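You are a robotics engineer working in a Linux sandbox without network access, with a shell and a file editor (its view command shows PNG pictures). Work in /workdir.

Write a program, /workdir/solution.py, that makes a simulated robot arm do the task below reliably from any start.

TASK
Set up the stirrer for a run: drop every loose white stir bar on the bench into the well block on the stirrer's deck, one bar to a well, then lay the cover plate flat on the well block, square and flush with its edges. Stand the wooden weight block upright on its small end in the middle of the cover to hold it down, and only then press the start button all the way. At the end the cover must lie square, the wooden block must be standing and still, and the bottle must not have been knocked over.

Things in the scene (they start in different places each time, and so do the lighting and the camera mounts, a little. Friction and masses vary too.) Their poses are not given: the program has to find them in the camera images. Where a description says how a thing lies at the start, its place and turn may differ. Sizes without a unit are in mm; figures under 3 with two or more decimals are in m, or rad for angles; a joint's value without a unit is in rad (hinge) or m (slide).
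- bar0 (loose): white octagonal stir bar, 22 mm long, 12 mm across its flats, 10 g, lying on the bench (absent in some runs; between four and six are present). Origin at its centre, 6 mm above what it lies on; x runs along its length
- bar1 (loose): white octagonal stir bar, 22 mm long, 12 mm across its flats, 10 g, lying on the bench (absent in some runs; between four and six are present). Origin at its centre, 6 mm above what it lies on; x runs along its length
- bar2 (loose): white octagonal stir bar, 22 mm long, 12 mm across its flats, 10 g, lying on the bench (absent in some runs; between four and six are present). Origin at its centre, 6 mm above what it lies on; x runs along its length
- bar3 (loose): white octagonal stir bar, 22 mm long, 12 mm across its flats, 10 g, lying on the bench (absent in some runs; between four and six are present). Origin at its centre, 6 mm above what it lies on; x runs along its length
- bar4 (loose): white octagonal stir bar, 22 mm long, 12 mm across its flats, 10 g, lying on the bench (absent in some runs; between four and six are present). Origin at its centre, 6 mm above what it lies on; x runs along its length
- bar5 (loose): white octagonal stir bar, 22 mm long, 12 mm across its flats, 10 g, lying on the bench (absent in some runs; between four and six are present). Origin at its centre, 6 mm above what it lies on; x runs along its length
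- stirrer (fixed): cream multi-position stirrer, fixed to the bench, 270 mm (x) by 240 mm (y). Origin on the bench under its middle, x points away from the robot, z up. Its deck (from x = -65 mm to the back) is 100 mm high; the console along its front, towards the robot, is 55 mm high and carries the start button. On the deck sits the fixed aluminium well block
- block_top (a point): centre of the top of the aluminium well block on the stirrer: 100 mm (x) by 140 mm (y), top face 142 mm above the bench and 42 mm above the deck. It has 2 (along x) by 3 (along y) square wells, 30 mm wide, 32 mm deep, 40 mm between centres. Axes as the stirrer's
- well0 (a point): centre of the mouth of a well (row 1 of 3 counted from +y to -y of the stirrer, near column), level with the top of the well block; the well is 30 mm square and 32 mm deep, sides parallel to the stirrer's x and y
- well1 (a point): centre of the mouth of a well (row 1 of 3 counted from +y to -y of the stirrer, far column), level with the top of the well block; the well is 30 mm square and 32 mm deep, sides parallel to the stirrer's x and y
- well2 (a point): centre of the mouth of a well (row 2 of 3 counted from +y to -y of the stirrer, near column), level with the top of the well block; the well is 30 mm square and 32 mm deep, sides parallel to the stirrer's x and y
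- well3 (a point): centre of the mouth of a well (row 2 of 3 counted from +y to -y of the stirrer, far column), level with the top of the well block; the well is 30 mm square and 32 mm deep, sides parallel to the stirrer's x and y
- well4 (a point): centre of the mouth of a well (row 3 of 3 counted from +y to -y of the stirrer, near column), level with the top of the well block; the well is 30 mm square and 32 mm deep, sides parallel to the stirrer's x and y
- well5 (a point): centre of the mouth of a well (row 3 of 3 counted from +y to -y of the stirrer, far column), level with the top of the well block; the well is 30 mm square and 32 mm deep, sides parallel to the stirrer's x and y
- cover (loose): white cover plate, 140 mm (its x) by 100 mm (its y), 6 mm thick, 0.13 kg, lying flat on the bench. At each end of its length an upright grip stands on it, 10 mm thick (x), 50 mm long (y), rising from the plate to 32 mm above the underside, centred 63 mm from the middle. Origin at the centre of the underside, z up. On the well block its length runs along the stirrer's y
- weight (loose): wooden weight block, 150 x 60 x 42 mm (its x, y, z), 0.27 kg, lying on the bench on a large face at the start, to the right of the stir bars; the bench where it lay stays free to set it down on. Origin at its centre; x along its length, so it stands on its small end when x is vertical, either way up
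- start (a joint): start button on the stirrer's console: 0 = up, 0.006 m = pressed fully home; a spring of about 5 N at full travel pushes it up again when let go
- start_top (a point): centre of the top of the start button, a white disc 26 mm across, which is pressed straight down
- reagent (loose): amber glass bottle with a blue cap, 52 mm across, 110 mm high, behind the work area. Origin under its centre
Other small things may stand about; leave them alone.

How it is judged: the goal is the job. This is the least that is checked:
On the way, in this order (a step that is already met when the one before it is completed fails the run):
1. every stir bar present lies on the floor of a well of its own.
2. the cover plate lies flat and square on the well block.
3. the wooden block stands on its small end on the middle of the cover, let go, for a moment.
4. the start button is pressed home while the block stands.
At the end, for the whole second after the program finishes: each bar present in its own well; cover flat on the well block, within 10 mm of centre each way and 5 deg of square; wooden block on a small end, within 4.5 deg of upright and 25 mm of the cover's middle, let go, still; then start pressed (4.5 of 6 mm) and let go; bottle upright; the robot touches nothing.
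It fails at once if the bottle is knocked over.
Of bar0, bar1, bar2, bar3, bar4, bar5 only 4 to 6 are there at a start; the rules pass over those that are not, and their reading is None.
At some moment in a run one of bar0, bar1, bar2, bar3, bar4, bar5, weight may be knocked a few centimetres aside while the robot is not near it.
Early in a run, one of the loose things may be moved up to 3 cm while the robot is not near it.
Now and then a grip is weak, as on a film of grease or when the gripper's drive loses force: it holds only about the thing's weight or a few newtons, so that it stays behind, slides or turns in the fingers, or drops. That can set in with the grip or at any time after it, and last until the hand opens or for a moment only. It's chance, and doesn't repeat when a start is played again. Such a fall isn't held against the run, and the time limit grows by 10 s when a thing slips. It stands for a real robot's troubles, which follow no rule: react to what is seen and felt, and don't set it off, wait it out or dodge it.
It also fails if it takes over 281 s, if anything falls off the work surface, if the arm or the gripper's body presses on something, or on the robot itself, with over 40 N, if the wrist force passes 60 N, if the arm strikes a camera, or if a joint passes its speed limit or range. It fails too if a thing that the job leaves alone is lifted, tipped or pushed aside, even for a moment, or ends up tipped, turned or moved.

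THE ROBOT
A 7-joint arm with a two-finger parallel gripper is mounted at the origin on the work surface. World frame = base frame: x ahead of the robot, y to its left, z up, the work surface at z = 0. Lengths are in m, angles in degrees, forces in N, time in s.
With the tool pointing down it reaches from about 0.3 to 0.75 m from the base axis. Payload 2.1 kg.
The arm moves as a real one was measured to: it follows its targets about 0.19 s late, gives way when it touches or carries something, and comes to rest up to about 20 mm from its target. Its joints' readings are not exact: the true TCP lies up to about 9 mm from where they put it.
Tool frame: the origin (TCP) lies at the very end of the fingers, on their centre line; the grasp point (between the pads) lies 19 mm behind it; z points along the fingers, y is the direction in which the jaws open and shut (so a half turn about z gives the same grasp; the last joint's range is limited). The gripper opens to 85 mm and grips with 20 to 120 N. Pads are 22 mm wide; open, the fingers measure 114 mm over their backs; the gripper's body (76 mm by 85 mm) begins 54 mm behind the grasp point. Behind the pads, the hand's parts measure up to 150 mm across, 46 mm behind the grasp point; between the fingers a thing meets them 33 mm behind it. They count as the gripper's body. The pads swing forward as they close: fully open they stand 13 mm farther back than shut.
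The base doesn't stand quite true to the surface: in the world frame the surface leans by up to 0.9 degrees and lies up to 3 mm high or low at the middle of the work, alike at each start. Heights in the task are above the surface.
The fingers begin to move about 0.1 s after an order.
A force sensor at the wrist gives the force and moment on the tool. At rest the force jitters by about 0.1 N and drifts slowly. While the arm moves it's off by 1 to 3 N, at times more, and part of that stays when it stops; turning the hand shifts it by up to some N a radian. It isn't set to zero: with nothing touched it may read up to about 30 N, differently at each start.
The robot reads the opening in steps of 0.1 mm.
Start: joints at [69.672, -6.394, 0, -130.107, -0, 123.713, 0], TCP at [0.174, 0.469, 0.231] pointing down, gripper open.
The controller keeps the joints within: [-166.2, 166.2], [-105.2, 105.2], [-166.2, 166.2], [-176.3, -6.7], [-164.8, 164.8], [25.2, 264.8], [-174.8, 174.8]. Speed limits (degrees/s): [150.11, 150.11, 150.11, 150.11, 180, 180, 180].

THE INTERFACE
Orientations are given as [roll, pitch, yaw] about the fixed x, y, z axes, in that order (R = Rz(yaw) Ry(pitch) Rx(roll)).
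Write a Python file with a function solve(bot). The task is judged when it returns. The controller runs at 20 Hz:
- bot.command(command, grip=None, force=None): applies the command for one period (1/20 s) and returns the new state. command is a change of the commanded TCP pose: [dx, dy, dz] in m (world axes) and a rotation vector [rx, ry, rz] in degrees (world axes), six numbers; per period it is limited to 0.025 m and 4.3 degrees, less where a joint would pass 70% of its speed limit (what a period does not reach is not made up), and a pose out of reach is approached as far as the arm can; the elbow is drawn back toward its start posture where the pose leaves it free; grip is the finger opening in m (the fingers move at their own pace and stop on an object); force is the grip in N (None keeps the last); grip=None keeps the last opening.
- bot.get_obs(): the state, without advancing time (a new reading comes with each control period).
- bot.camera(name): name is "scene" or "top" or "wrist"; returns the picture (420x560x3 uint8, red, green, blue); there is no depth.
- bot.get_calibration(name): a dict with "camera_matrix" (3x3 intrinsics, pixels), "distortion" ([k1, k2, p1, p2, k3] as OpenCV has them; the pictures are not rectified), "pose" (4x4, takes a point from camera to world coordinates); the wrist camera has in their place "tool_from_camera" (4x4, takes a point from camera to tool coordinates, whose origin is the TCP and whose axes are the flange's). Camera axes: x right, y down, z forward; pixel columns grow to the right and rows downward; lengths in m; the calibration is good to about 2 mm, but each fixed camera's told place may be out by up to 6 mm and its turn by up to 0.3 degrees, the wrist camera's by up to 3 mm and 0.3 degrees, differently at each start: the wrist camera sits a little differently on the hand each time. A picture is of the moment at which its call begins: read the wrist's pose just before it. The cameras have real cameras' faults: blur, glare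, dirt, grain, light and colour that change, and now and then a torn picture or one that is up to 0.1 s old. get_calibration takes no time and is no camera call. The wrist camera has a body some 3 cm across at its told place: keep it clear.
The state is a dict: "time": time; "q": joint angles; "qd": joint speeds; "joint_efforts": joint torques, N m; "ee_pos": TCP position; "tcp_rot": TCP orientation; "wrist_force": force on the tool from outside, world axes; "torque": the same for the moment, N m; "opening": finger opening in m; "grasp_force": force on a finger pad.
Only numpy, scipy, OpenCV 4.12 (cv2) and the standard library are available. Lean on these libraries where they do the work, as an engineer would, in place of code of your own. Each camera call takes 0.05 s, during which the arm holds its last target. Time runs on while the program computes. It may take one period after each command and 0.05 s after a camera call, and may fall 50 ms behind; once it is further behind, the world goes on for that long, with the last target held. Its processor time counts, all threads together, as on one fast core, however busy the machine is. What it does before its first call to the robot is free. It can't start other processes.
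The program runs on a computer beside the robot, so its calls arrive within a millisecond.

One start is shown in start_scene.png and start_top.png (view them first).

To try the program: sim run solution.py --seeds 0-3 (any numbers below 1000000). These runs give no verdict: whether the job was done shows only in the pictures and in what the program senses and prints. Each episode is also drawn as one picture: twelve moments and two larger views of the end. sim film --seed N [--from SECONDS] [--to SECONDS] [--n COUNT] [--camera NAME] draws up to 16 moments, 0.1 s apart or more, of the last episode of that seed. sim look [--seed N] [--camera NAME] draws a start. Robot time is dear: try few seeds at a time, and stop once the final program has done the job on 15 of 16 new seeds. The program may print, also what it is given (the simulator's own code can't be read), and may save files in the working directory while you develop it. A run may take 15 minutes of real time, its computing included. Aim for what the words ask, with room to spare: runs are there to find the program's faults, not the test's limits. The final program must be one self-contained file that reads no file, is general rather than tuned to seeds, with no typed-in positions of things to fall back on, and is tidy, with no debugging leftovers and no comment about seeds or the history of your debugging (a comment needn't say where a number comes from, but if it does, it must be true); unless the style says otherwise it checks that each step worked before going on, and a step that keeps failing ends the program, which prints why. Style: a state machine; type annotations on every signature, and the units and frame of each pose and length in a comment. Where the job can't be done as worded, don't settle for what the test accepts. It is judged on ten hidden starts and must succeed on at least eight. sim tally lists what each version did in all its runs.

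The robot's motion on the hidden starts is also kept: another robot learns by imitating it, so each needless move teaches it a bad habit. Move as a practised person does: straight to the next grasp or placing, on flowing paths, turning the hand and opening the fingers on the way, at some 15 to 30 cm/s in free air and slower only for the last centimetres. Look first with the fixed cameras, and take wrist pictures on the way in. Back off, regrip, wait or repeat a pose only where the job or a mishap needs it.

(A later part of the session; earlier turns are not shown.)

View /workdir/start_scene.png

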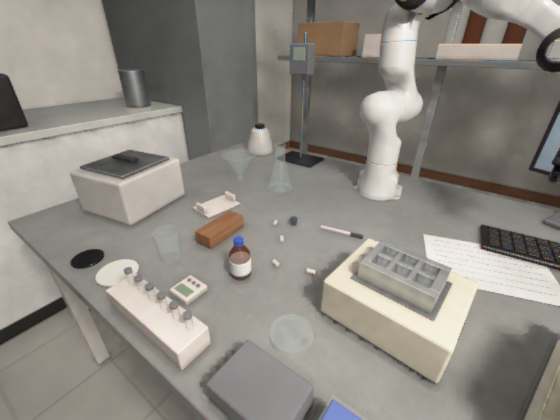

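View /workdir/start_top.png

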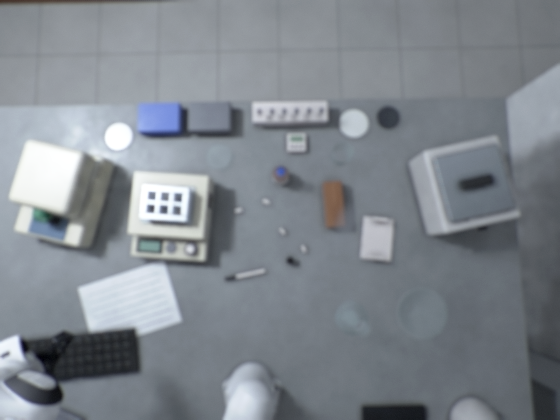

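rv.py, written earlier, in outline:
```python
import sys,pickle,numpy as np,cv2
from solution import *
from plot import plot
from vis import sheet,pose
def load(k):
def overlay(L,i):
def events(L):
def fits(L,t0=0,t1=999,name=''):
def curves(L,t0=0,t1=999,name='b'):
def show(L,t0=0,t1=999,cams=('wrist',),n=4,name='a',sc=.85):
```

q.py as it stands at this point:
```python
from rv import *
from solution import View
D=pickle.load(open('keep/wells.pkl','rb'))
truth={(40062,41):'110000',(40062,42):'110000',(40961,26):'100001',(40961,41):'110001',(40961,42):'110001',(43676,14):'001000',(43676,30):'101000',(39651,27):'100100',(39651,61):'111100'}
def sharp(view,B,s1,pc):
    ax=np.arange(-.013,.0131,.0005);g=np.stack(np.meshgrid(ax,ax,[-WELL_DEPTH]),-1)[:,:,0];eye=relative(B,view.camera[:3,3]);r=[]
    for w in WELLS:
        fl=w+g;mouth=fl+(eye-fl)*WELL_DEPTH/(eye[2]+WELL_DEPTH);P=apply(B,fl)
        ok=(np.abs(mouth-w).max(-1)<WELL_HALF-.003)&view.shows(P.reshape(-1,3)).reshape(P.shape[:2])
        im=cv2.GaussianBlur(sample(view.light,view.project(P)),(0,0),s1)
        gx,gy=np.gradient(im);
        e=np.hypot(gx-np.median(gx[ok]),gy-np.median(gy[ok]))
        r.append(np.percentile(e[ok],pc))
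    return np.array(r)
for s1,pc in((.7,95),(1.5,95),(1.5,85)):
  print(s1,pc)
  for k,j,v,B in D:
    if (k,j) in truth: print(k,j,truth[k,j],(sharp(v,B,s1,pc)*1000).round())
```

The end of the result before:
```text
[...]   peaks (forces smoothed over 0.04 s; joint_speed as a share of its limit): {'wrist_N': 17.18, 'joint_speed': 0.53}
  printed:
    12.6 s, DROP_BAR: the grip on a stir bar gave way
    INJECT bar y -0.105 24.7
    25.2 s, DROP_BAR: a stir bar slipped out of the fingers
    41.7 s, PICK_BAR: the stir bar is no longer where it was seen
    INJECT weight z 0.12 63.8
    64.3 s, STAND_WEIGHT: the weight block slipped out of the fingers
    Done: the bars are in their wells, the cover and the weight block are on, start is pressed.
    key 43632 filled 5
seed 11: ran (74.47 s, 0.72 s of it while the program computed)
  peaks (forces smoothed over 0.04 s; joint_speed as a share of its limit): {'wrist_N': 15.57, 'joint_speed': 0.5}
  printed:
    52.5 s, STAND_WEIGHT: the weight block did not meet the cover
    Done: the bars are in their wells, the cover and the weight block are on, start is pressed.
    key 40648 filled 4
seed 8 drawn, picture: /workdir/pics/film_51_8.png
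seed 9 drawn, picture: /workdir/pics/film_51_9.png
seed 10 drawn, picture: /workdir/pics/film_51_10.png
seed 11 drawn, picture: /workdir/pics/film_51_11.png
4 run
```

```bash
cd /workdir && cp data/r_{43158,40992,43632,40648}.pkl keep/; cat > q.py <<'E'
from rv import *
for k in (43158,40992,43632,40648):
    L=load(k);print(k);print(' | '.join('%.1f %s'%e for e in L['ev'] if e[0]<80))
L=load(43158);show(L,42,57,cams=('wrist','top'),name='a',sc=.8)
L=load(40992);show(L,48,81,cams=('wrist',),name='c',sc=.8);sheet([overlay(L,i) for i,p in enumerate(L['pics']) if p[0]=='wrist' and 72<p[1]['time']<80.5],4,'d')
L=load(40648);curves(L,46,54);fits(L,44,54)
E
python3 q.py
```

View /workdir/pics/a.png

View /workdir/pics/d.png

View /workdir/pics/b.png

```text
43158
0.3 enter | 2.5 pick_bar | 2.5 plan (0, 0, 0, 0.0) clr 15 at [0.553 0.056 0.003] | 3.0 plan (0, 0, 0, 0.0) clr 19 at [0.561 0.052 0.003] | 5.1 feel True at [ 0.5569  0.0586 -0.0009] dz 2.5 | 5.5 drop_bar | 6.6 find_bar | 7.1 pick_bar | 7.1 plan (0, 0, 0, 0.0) clr 19 at [0.552 0.051 0.006] | 7.4 plan (0, 0, 0, 0.0) clr 20 at [0.552 0.051 0.006] | 9.7 feel True at [ 0.5503  0.0543 -0.0013] dz -0.1 | 10.0 drop_bar | 13.2 pick_bar | 13.2 plan (0, 0, 0, 0.0) clr 33 at [0.441 0.005 0.005] | 14.8 plan (0, 0, 0, 0.0) clr 35 at [0.441 0.006 0.005] | 17.0 feel True at [ 0.4385  0.0087 -0.0024] dz -1.1 | 17.3 drop_bar | 20.3 pick_bar | 20.3 plan (270, 0, 0, 0.0) clr 13 at [ 0.453 -0.046  0.004] | 21.7 plan (270, 0, 0, 0.0) clr 14 at [ 0.458 -0.047  0.004] | 24.0 feel True at [ 0.4551 -0.046  -0.0029] dz 0.6 | 24.4 drop_bar | 26.6 find_bar | 29.3 pick_bar | 29.3 plan (270, 27, 0, 0.0) clr 12 at [0.57  0.103 0.005] | 30.1 plan (270, 27, 0, 0.0) clr 12 at [0.57  0.103 0.005] | 32.6 feel True at [ 5.634e-01  1.089e-01 -5.000e-04] dz -2.8 | 33.0 drop_bar | 35.9 pick_bar | 35.9 plan (0, 12, 0, 0.0) clr 17 at [ 0.652 -0.097  0.002] | 37.3 plan (0, 12, 0, 0.0) clr 17 at [ 0.651 -0.098  0.002] | 39.5 feel True at [ 0.647  -0.0906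  0.0017] dz 4.1 | 39.8 drop_bar | 42.1 find_bar | 55.4 pick_bar | 55.4 plan (0, 20, 0, 0.0) clr 14 at [ 0.501 -0.198  0.006] | 55.9 plan (0, 20, 0, 0.0) clr 13 at [ 0.501 -0.198  0.006] | 58.4 feel True at [ 0.4943 -0.1949  0.0013] dz -1.8 | 58.7 drop_bar | 63.0 pick_bar | 63.0 find_bar | 76.3 find_bar
40992
0.3 enter | 2.7 pick_bar | 2.7 plan (0, 0, 0, 0.0) clr 23 at [ 0.56  -0.005  0.004] | 3.5 plan (0, 0, 0, 0.0) clr 23 at [ 0.555 -0.012  0.004] | 5.7 feel True at [ 0.5528 -0.005  -0.0009] dz 1.6 | 6.0 drop_bar | 9.0 pick_bar | 9.0 plan (0, 0, 0, 0.0) clr 55 at [ 0.455 -0.005  0.006] | 10.5 plan (0, 0, 0, 0.0) clr 55 at [ 0.455 -0.006  0.006] | 12.7 feel True at [ 0.4529  0.0006 -0.0021] dz -1.1 | 13.0 drop_bar | 14.9 find_bar | 28.5 pick_bar | 28.5 plan (0, -20, 0, 0.0) clr 12 at [ 0.669 -0.142  0.005] | 29.5 plan (0, -20, 0, 0.0) clr 11 at [ 0.669 -0.142  0.005] | 31.8 feel True at [ 0.6719 -0.1369  0.0021] dz 0.4 | 32.1 drop_bar | 35.8 pick_bar | 35.8 plan (0, 0, 0, 0.0) clr 17 at [0.499 0.042 0.005] | 37.2 plan (0, 0, 0, 0.0) clr 17 at [0.499 0.042 0.005] | 39.3 feel True at [ 0.4963  0.047  -0.0018] dz -0.1 | 39.7 drop_bar | 42.5 pick_bar | 42.5 plan (0, 0, 0, 0.0) clr 55 at [ 0.539 -0.099  0.005] | 43.8 plan (0, 0, 0, 0.0) clr 54 at [ 0.54  -0.099  0.005] | 46.0 feel True at [ 5.459e-01 -9.240e-02 -5.000e-04] dz 1.4 | 46.4 drop_bar | 48.5 find_bar | 48.9 pick_bar | 48.9 plan (180, 0, 0, 0.0) clr 1000 at [ 0.459 -0.091  0.006] | 50.7 plan (180, 0, 0, 0.0) clr 1000 at [ 0.461 -0.089  0.006] | 52.8 feel True at [ 0.4636 -0.0854 -0.0016] dz -1.1 | 53.1 drop_bar | 56.2 pick_bar | 56.2 plan (90, -27, 0, -0.007) clr 5 at [0.604 0.084 0.005] | 57.7 pick_bar | 57.7 plan (0, 0, 0, 0.0) clr 30 at [0.373 0.205 0.005] | 58.7 plan (0, 0, 0, 0.0) clr 30 at [0.372 0.207 0.005] | 61.0 feel True at [ 0.3706  0.2173 -0.0041] dz -2.5 | 61.3 drop_bar | 64.8 pick_bar | 64.8 plan (0, 0, 0, 0.0) clr 39 at [ 0.461 -0.554  0.003] | 67.5 pick_bar | 67.5 find_bar | 74.6 pick_bar | 74.6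 plan (90, -12, 0, -0.007) clr 12 at [0.569 0.144 0.102] | 75.0 plan (90, -12, 0, -0.007) clr 11 at [0.569 0.144 0.102] | 76.6 feel True at [0.5622 0.1386 0.0992] dz 2.1 | 77.0 find_bar | 78.2 pick_bar | 78.2 plan (90, -12, 0, -0.007) clr 11 at [0.568 0.144 0.104] | 78.8 plan (90, -12, 0, -0.007) clr 7 at [0.573 0.142 0.104]
43632
0.3 enter | 2.6 pick_bar | 2.6 plan (0, 0, 8, 0.0) clr 18 at [0.575 0.029 0.003] | 3.1 plan (0, -12, 0, 0.0) clr 19 at [0.58  0.025 0.003] | 5.3 feel True at [0.5769 0.0338 0.0008] dz 2.0 | 5.6 drop_bar | 8.4 pick_bar | 8.4 plan (0, 0, 0, 0.0) clr 15 at [0.479 0.062 0.005] | 9.7 plan (0, 0, 0, 0.0) clr 14 at [0.478 0.063 0.005] | 12.0 feel True at [ 0.4743  0.0722 -0.0022] dz -0.4 | 12.4 drop_bar | 12.6 find_bar | 14.2 pick_bar | 14.2 plan (0, 12, 0, 0.0) clr 24 at [0.46  0.07  0.004] | 14.5 plan (0, 12, 0, 0.0) clr 25 at [0.46  0.07  0.004] | 16.0 feel True at [ 0.4598  0.0701 -0.0014] dz -1.5 | 16.4 drop_bar | 19.4 pick_bar | 19.4 plan (0, 0, 0, 0.0) clr 1000 at [ 0.56  -0.09   0.003] | 20.9 plan (0, 0, 0, 0.0) clr 1000 at [ 0.564 -0.096  0.003] | 22.8 feel True at [ 5.62e-01 -9.36e-02 -4.00e-04] dz 3.3 | 23.1 drop_bar | 25.2 find_bar | 26.8 pick_bar | 26.8 plan (0, 12, 0, 0.0) clr 9 at [0.63  0.113 0.101] | 27.6 plan (0, 12, 0, 0.0) clr 10 at [0.63  0.113 0.101] | 29.4 feel True at [0.6278 0.1157 0.1001] dz 3.4 | 29.7 drop_bar | 32.5 pick_bar | 32.5 plan (0, 0, 0, 0.0) clr 1000 at [ 0.507 -0.099  0.006] | 33.8 plan (0, 0, 0, 0.0) clr 1000 at [ 0.506 -0.101  0.006] | 36.1 feel True at [ 0.5024 -0.0913 -0.0011] dz -0.6 | 36.5 drop_bar | 39.5 pick_bar | 39.5 plan (0, 0, 0, 0.0) clr 38 at [ 0.603 -0.157  0.005] | 40.9 plan (0, 0, 0, 0.0) clr 23 at [ 0.601 -0.184  0.005] | 41.7 find_bar | 42.0 pick_bar | 42.0 plan (0, 0, 0, 0.0) clr 23 at [ 0.601 -0.184  0.005] | 42.3 plan (0, 0, 0, 0.0) clr 40 at [ 0.601 -0.159  0.005] | 43.8 feel True at [ 6.029e-01 -1.559e-01  5.000e-04] dz 1.7 | 44.2 drop_bar | 47.2 pick_bar | 47.2 plan (0, 0, 0, 0.0) clr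 60 at [ 0.754 -0.235  0.007] | 48.7 pick_bar | 48.7 check_wells | 48.7 pick_cover | 53.1 lay_cover | 58.0 feel True at [0.6244 0.2821 0.1515] dz 3.8 | 58.2 pick_weight | 62.9 stand_weight | 64.3 find_weight | 64.8 pick_weight | 67.5 stand_weight | 72.5 feel True at [0.6168 0.2457 0.2112] dz -3.9 | 72.8 press_start
40648
0.3 enter | 2.5 pick_bar | 2.5 plan (0, -12, 0, 0.0) clr 16 at [0.667 0.012 0.002] | 3.1 plan (0, -12, 0, 0.0) clr 12 at [0.675 0.006 0.002] | 5.2 feel True at [0.672  0.0115 0.0022] dz 4.2 | 5.5 drop_bar | 8.3 pick_bar | 8.3 plan (0, 0, 0, 0.0) clr 1000 at [ 0.45  -0.039  0.006] | 10.0 plan (0, 0, 0, 0.0) clr 1000 at [ 0.452 -0.039  0.006] | 12.2 feel True at [ 0.4506 -0.0391 -0.0021] dz -1.9 | 12.6 drop_bar | 15.7 pick_bar | 15.7 plan (0, 0, 0, 0.0) clr 32 at [ 0.501 -0.164  0.004] | 17.7 plan (0, 0, 0, 0.0) clr 26 at [ 0.505 -0.169  0.004] | 19.7 feel True at [ 0.5018 -0.1632 -0.0006] dz 1.6 | 20.1 drop_bar | 23.5 pick_bar | 23.5 plan (0, 0, 0, 0.0) clr 20 at [ 0.584 -0.145  0.006] | 25.2 plan (0, 0, 0, 0.0) clr 19 at [ 0.584 -0.146  0.006] | 27.3 feel True at [ 0.5801 -0.144   0.    ] dz 0.7 | 27.6 drop_bar | 31.1 pick_bar | 31.1 check_wells | 31.1 pick_cover | 36.1 lay_cover | 41.9 feel True at [0.594  0.3243 0.1503] dz -3.9 | 42.2 pick_weight | 47.0 stand_weight | 52.5 feel False at [0.5902 0.2844 0.209 ] dz -10.4 | 52.5 find_weight | 58.9 feel True at [ 5.971e-01 -2.659e-01  5.000e-04] dz 0.3 | 60.0 pick_weight | 61.9 stand_weight | 67.4 feel True at [0.589  0.2844 0.2081] dz -12.5 | 67.8 press_start
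60 44.67 track_weight outline_and_ends [ 590.2 -270.6   14.3 -170.6    0.1    0.2] d [ 1.  -2.8 -3.  -0.2 -0.2  0.3] 0.92
61 45.22 track_weight outline_and_ends [ 587.4 -267.4   14.5 -170.5    0.2    0.3] d [-2.9  3.2  0.1 -0.1 -0.1  0.1] 0.96
62 45.97 track_weight outline_and_ends [ 587.9 -266.4   17.2 -170.7    0.3    0.5] d [ 0.5  1.   2.7 -0.1 -0.1 -0.2] 0.97
63 46.62 track_weight outline_and_ends [ 587.9 -266.1   18.  -170.6    0.3    0.6] d [-0.   0.3  0.8 -0.1 -0.   0.1] 0.95
64 49.47 check_weight_hold near_end [ -0.3  -0.1 -17.7 180.   20.  180. ] d [ 0.4 -0.1 -5.2  0.   0.   0. ] 0.78
66 50.92 upright_weight outline [606.9 250.4 250.1  11.9 -88.7  85.4] d [  7.1 -10.1   0.9   1.    1.5  -0.2] 0.99
```

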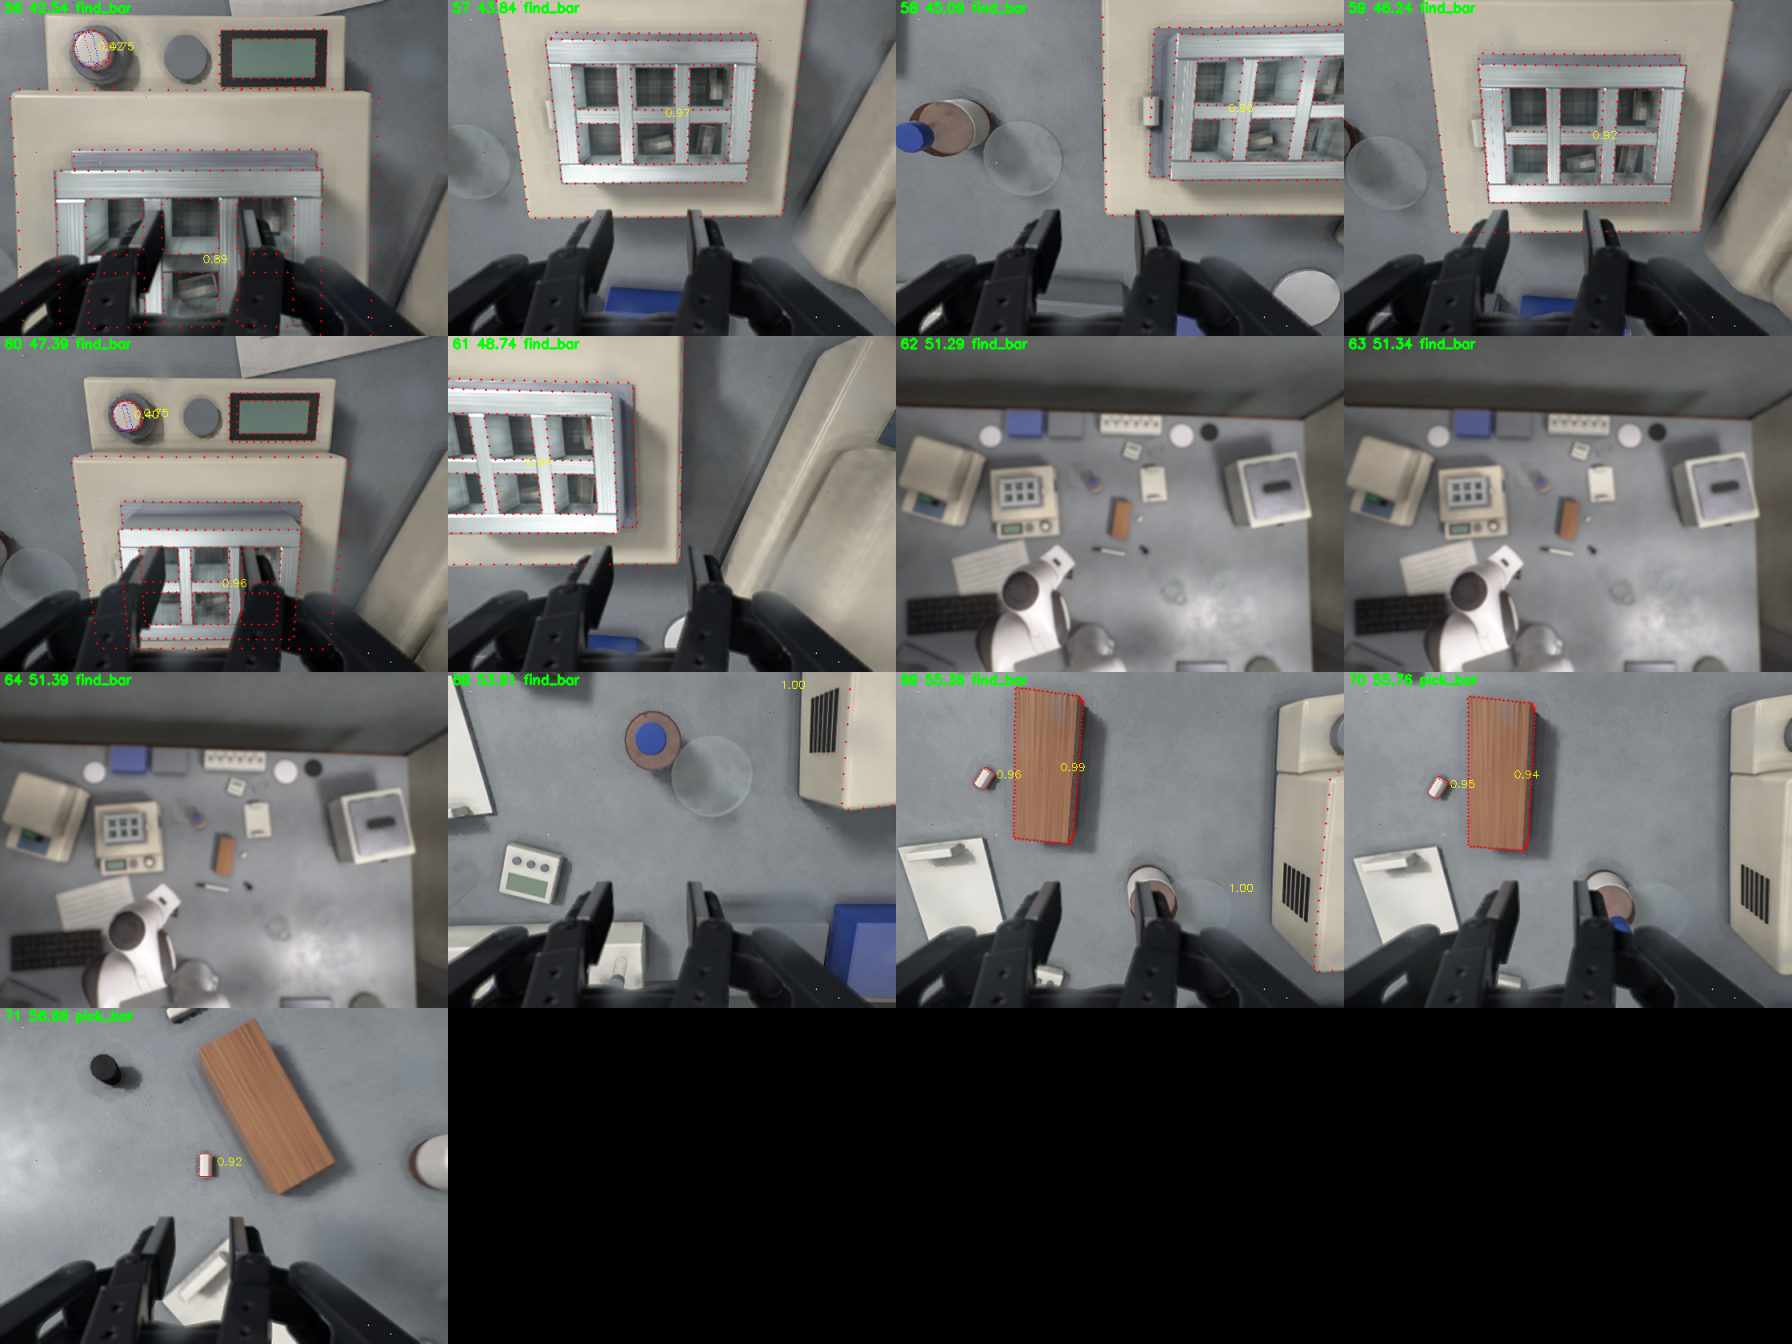

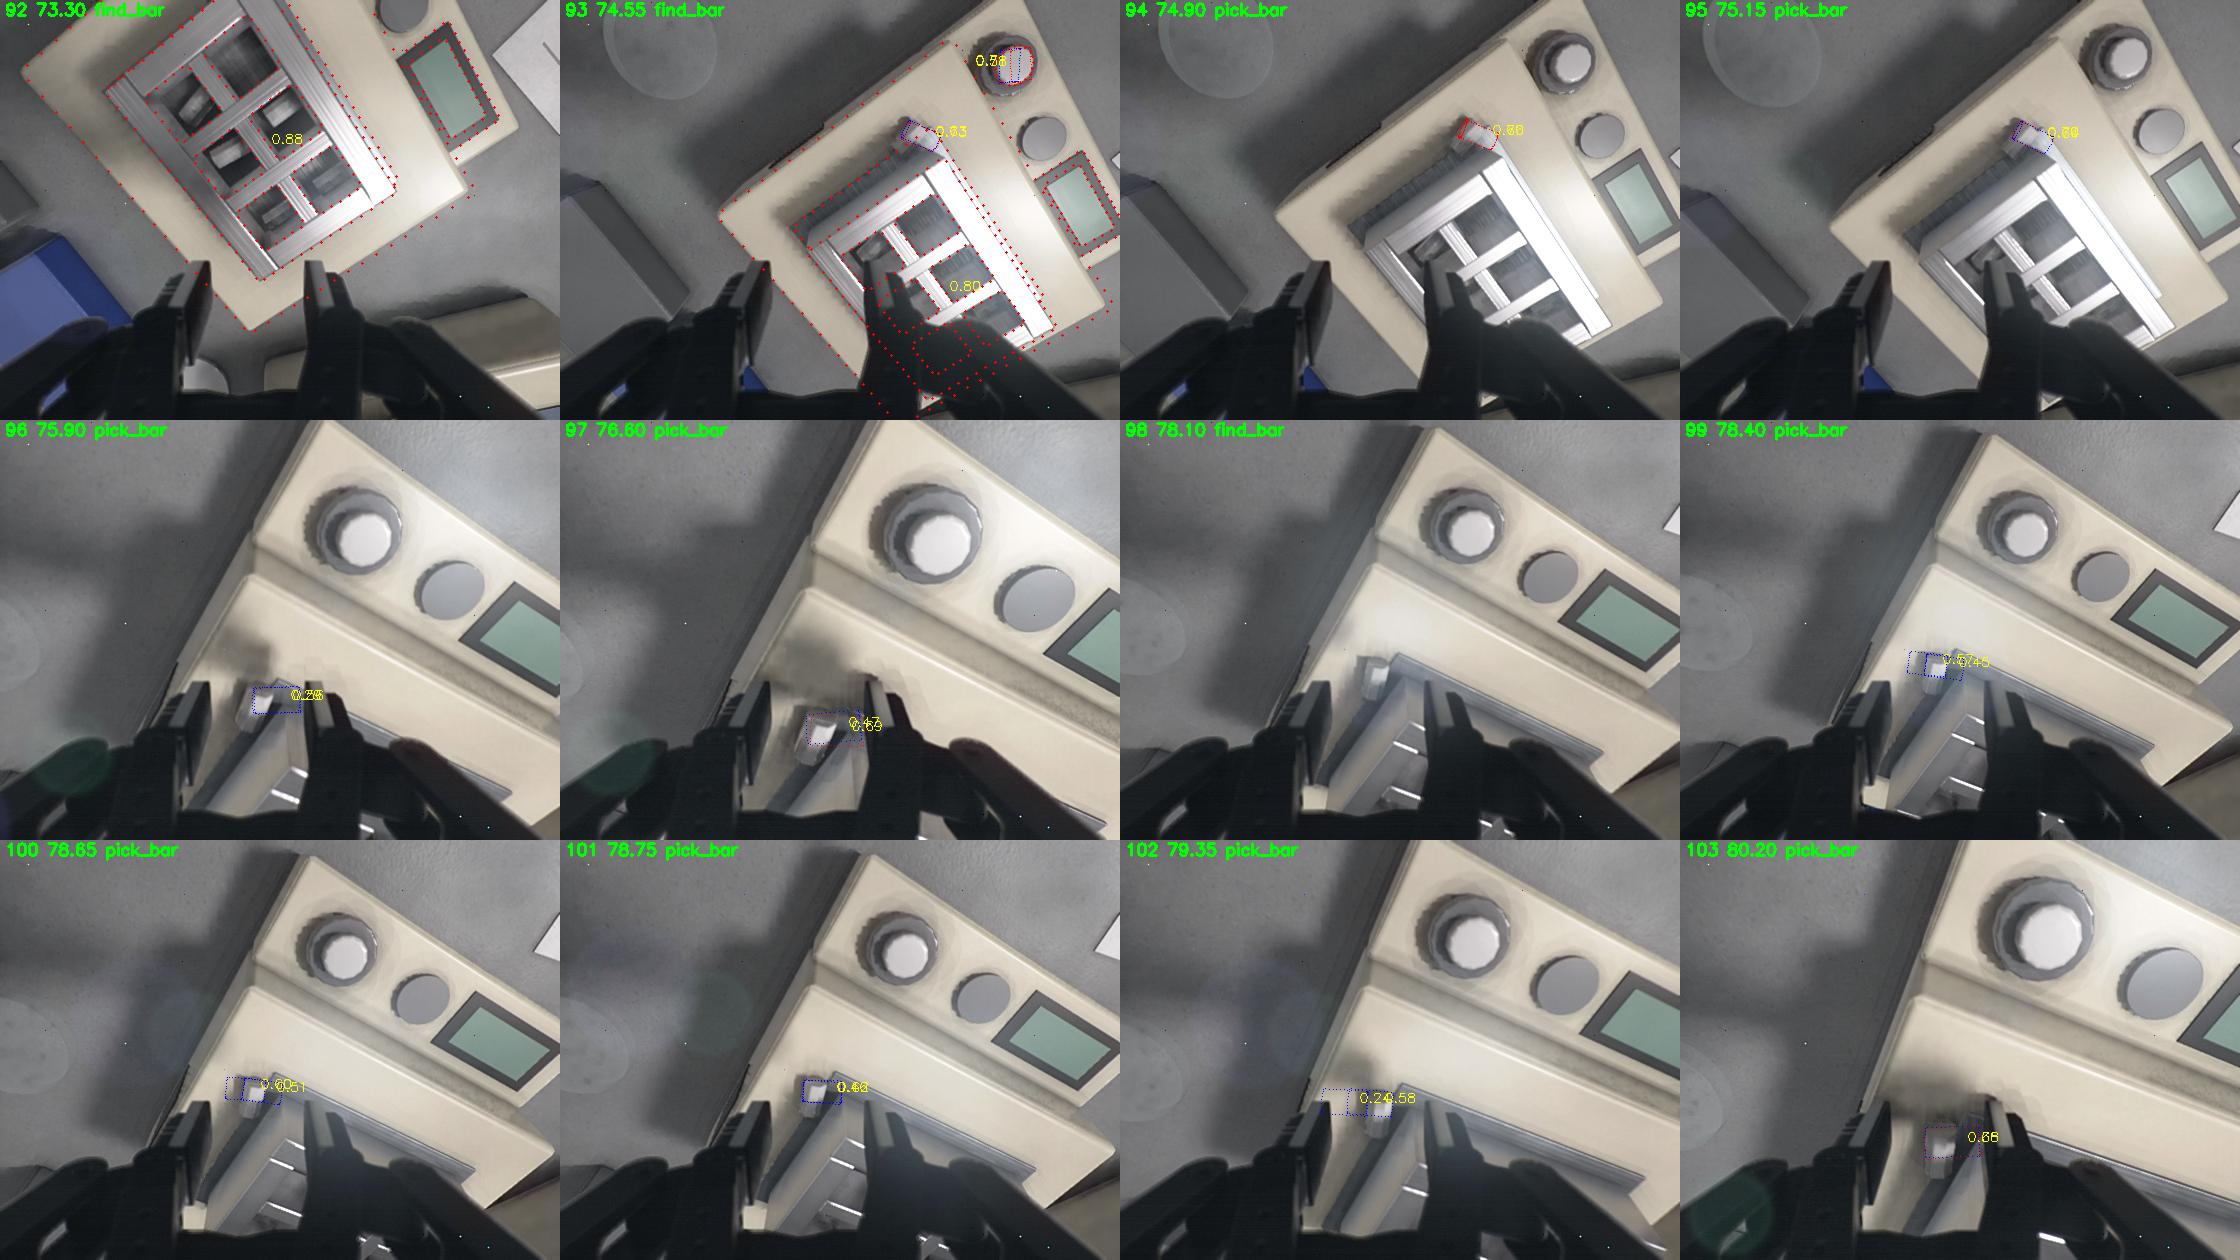

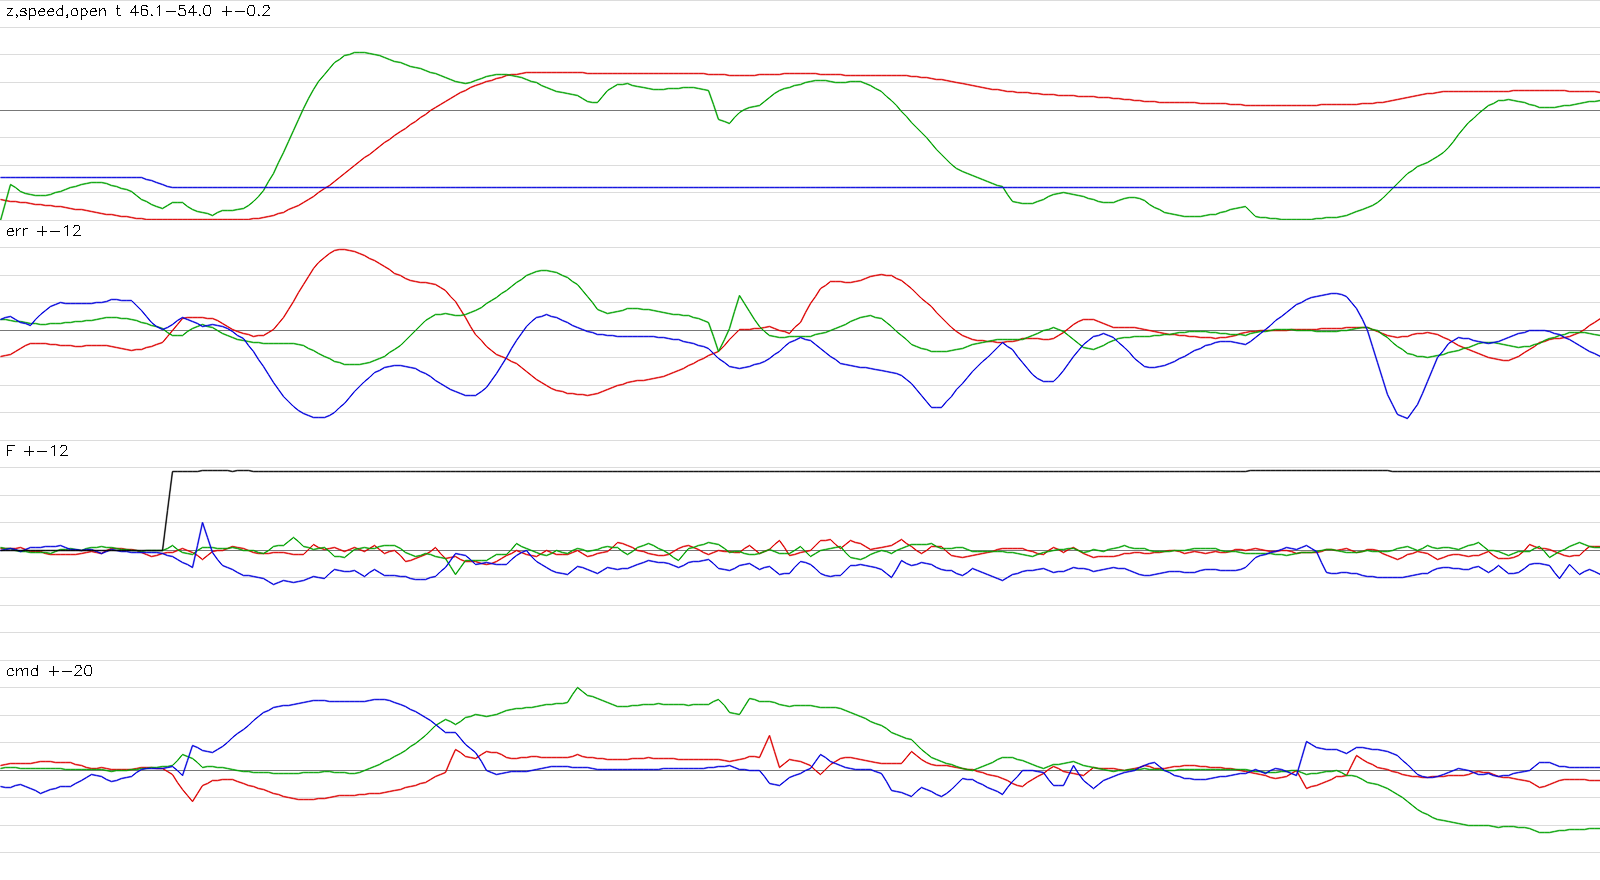

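```bash
cd /workdir && cat > q.py <<'E'
from rv import *
out=[]
for k in (41726,39959,41098,42401,40062,40961,43676,39651,43158,40992,43632,40648):
    L=load(k);print(k)
    s0=[p[4] for p in L['pics'] if p[4]][0];print('  start',[np.round(b[:2,3]*1000).astype(int).tolist() for b in s0['bars']],'w',pose(s0['weight']))
    for j,(n,o,im,cur,s) in enumerate(L['pics']):
        if n=='top' and cur=='drop_bar':
            s2=[p[4] for p in L['pics'][j+2:] if p[3]!='drop_bar'][0]
            new=[b for b in s2['bars'] if all(norm((b-a)[:2,3])>.015 for a in s['bars'])]
            for b in new:
                print('  new',j,o['time'],np.round(b[:2,3]*1000))
                for jj,c in((j,'top'),(j+1,'scene')):
                    v=View(L['pics'][jj][2],L['cal'][c],s['places'][c]);u=v.project(b[:3,3]);x=cv2.resize(cv2.getRectSubPix(v.image,(70,70),tuple(map(float,u))),(210,210),interpolation=cv2.INTER_CUBIC);cv2.putText(x,f'{k} {j}',(2,12),0,.45,(255,0,0));out.append(x)
L=load(43158)
for j,(n,o,im,cur,s) in enumerate(L['pics'][:70]):
    if n=='top':
        s=s or [p[4] for p in L['pics'] if p[4]][0]
        v=View(im,L['cal'][n],s['places'][n]);u=v.project((.501,-.198,.005));x=cv2.resize(cv2.getRectSubPix(v.image,(70,70),tuple(map(float,u))),(210,210),interpolation=cv2.INTER_CUBIC);cv2.putText(x,f'8: {j}',(2,12),0,.45,(255,0,0));out.append(x)
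        b=Bench.__new__(Bench);b.__dict__.update(s);print(j,pose(s['weight']),[np.round(x[:2,3]*1000).tolist() for x in b.bars_in(v,SEARCH_AREA,.03)[0]])
sheet(out,8,'a')
E
python3 q.py
```

View /workdir/pics/a.png

```text
41726
  start [[474, 68], [697, -156], [529, -22], [529, -140], [669, -104], [475, 10]] w [ 516.  -239.2   21.  -159.7    0.     0. ]
  new 52 37.3583 [ 726. -264.]
39959
  start [[553, -214], [370, -196], [560, 49], [622, 46], [675, -33]] w [ 530.2 -140.1   21.    -7.2    0.     0. ]
41098
  start [[624, 11], [566, -80], [588, -131], [536, -194], [477, -133]] w [ 576.8 -314.8   21.    -4.1    0.     0. ]
42401
  start [[414, -132], [516, -158], [528, -104], [546, 20], [613, 26]] w [ 598.3 -234.    21.    -8.5    0.     0. ]
  new 47 33.4167 [412. -78.]
40062
  start [[492, 26], [668, -167], [568, -54], [592, -117], [438, 13], [577, -9]] w [ 473.5 -182.4   21.  -177.2    0.     0. ]
40961
  start [[530, 66], [634, -150], [602, -65], [526, -18], [559, 22]] w [ 526.8 -205.8   21.    -7.1    0.     0. ]
43676
  start [[654, -172], [625, 33], [435, -15], [556, -85], [546, -161], [507, 8]] w [ 665.7 -257.4   21.   -21.8    0.     0. ]
39651
  start [[538, -97], [677, -60], [540, 25], [474, 31]] w [ 587.1 -307.2   21.   -33.8    0.     0. ]
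  new 49 35.3667 [ 498. -122.]
43158
  start [[452, -40], [434, 13], [553, 61], [498, -191], [647, -87]] w [ 494.1 -111.8   21.    -6.4    0.     0. ]
40992
  start [[677, -130], [553, -81], [471, -71], [558, 4], [458, 12]] w [ 548.7 -337.3   21.   -33.3    0.     0. ]
  new 54 42.3417 [ 461. -554.]
  new 70 56.0167 [604.  84.]
43632
  start [[474, 78], [558, -79], [572, 40], [601, -146], [502, -79]] w [ 582.1 -273.9   21.  -175.6    0.     0. ]
  new 29 19.2167 [ 754. -235.]
40648
  start [[572, -136], [495, -160], [660, 15], [444, -36]] w [ 584.2 -262.1   21.  -170.7    0.     0. ]
0 [ 494.1 -111.8   21.    -6.4    0.     0. ] [[457.0, -39.0], [439.0, 16.0], [500.0, -190.0], [555.0, 62.0], [649.0, -83.0]]
1 [ 494.1 -111.8   21.    -6.4    0.     0. ] [[457.0, -39.0], [439.0, 16.0], [502.0, -190.0], [558.0, 62.0], [649.0, -83.0]]
2 [ 494.1 -111.8   21.    -6.4    0.     0. ] [[455.0, -39.0], [439.0, 16.0], [500.0, -190.0], [558.0, 62.0], [649.0, -83.0]]
22 [ 494.3 -117.3   18.3   -6.4    0.     0. ] [[457.0, -45.0], [438.0, 10.0], [649.0, -90.0], [502.0, -194.0]]
32 [ 494.3 -117.3   18.3   -6.4    0.     0. ] [[457.0, -45.0], [649.0, -88.0], [501.0, -194.0]]
49 [ 494.3 -117.3   18.3   -6.4    0.     0. ] [[649.0, -90.0], [501.0, -194.0]]
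62 [ 494.3 -117.3   18.3   -6.4    0.     0. ] [[502.0, -194.0]]
63 [ 494.3 -117.3   18.3   -6.4    0.     0. ] [[500.0, -194.0]]
64 [ 494.3 -117.3   18.3   -6.4    0.     0. ] [[500.0, -194.0]]
```

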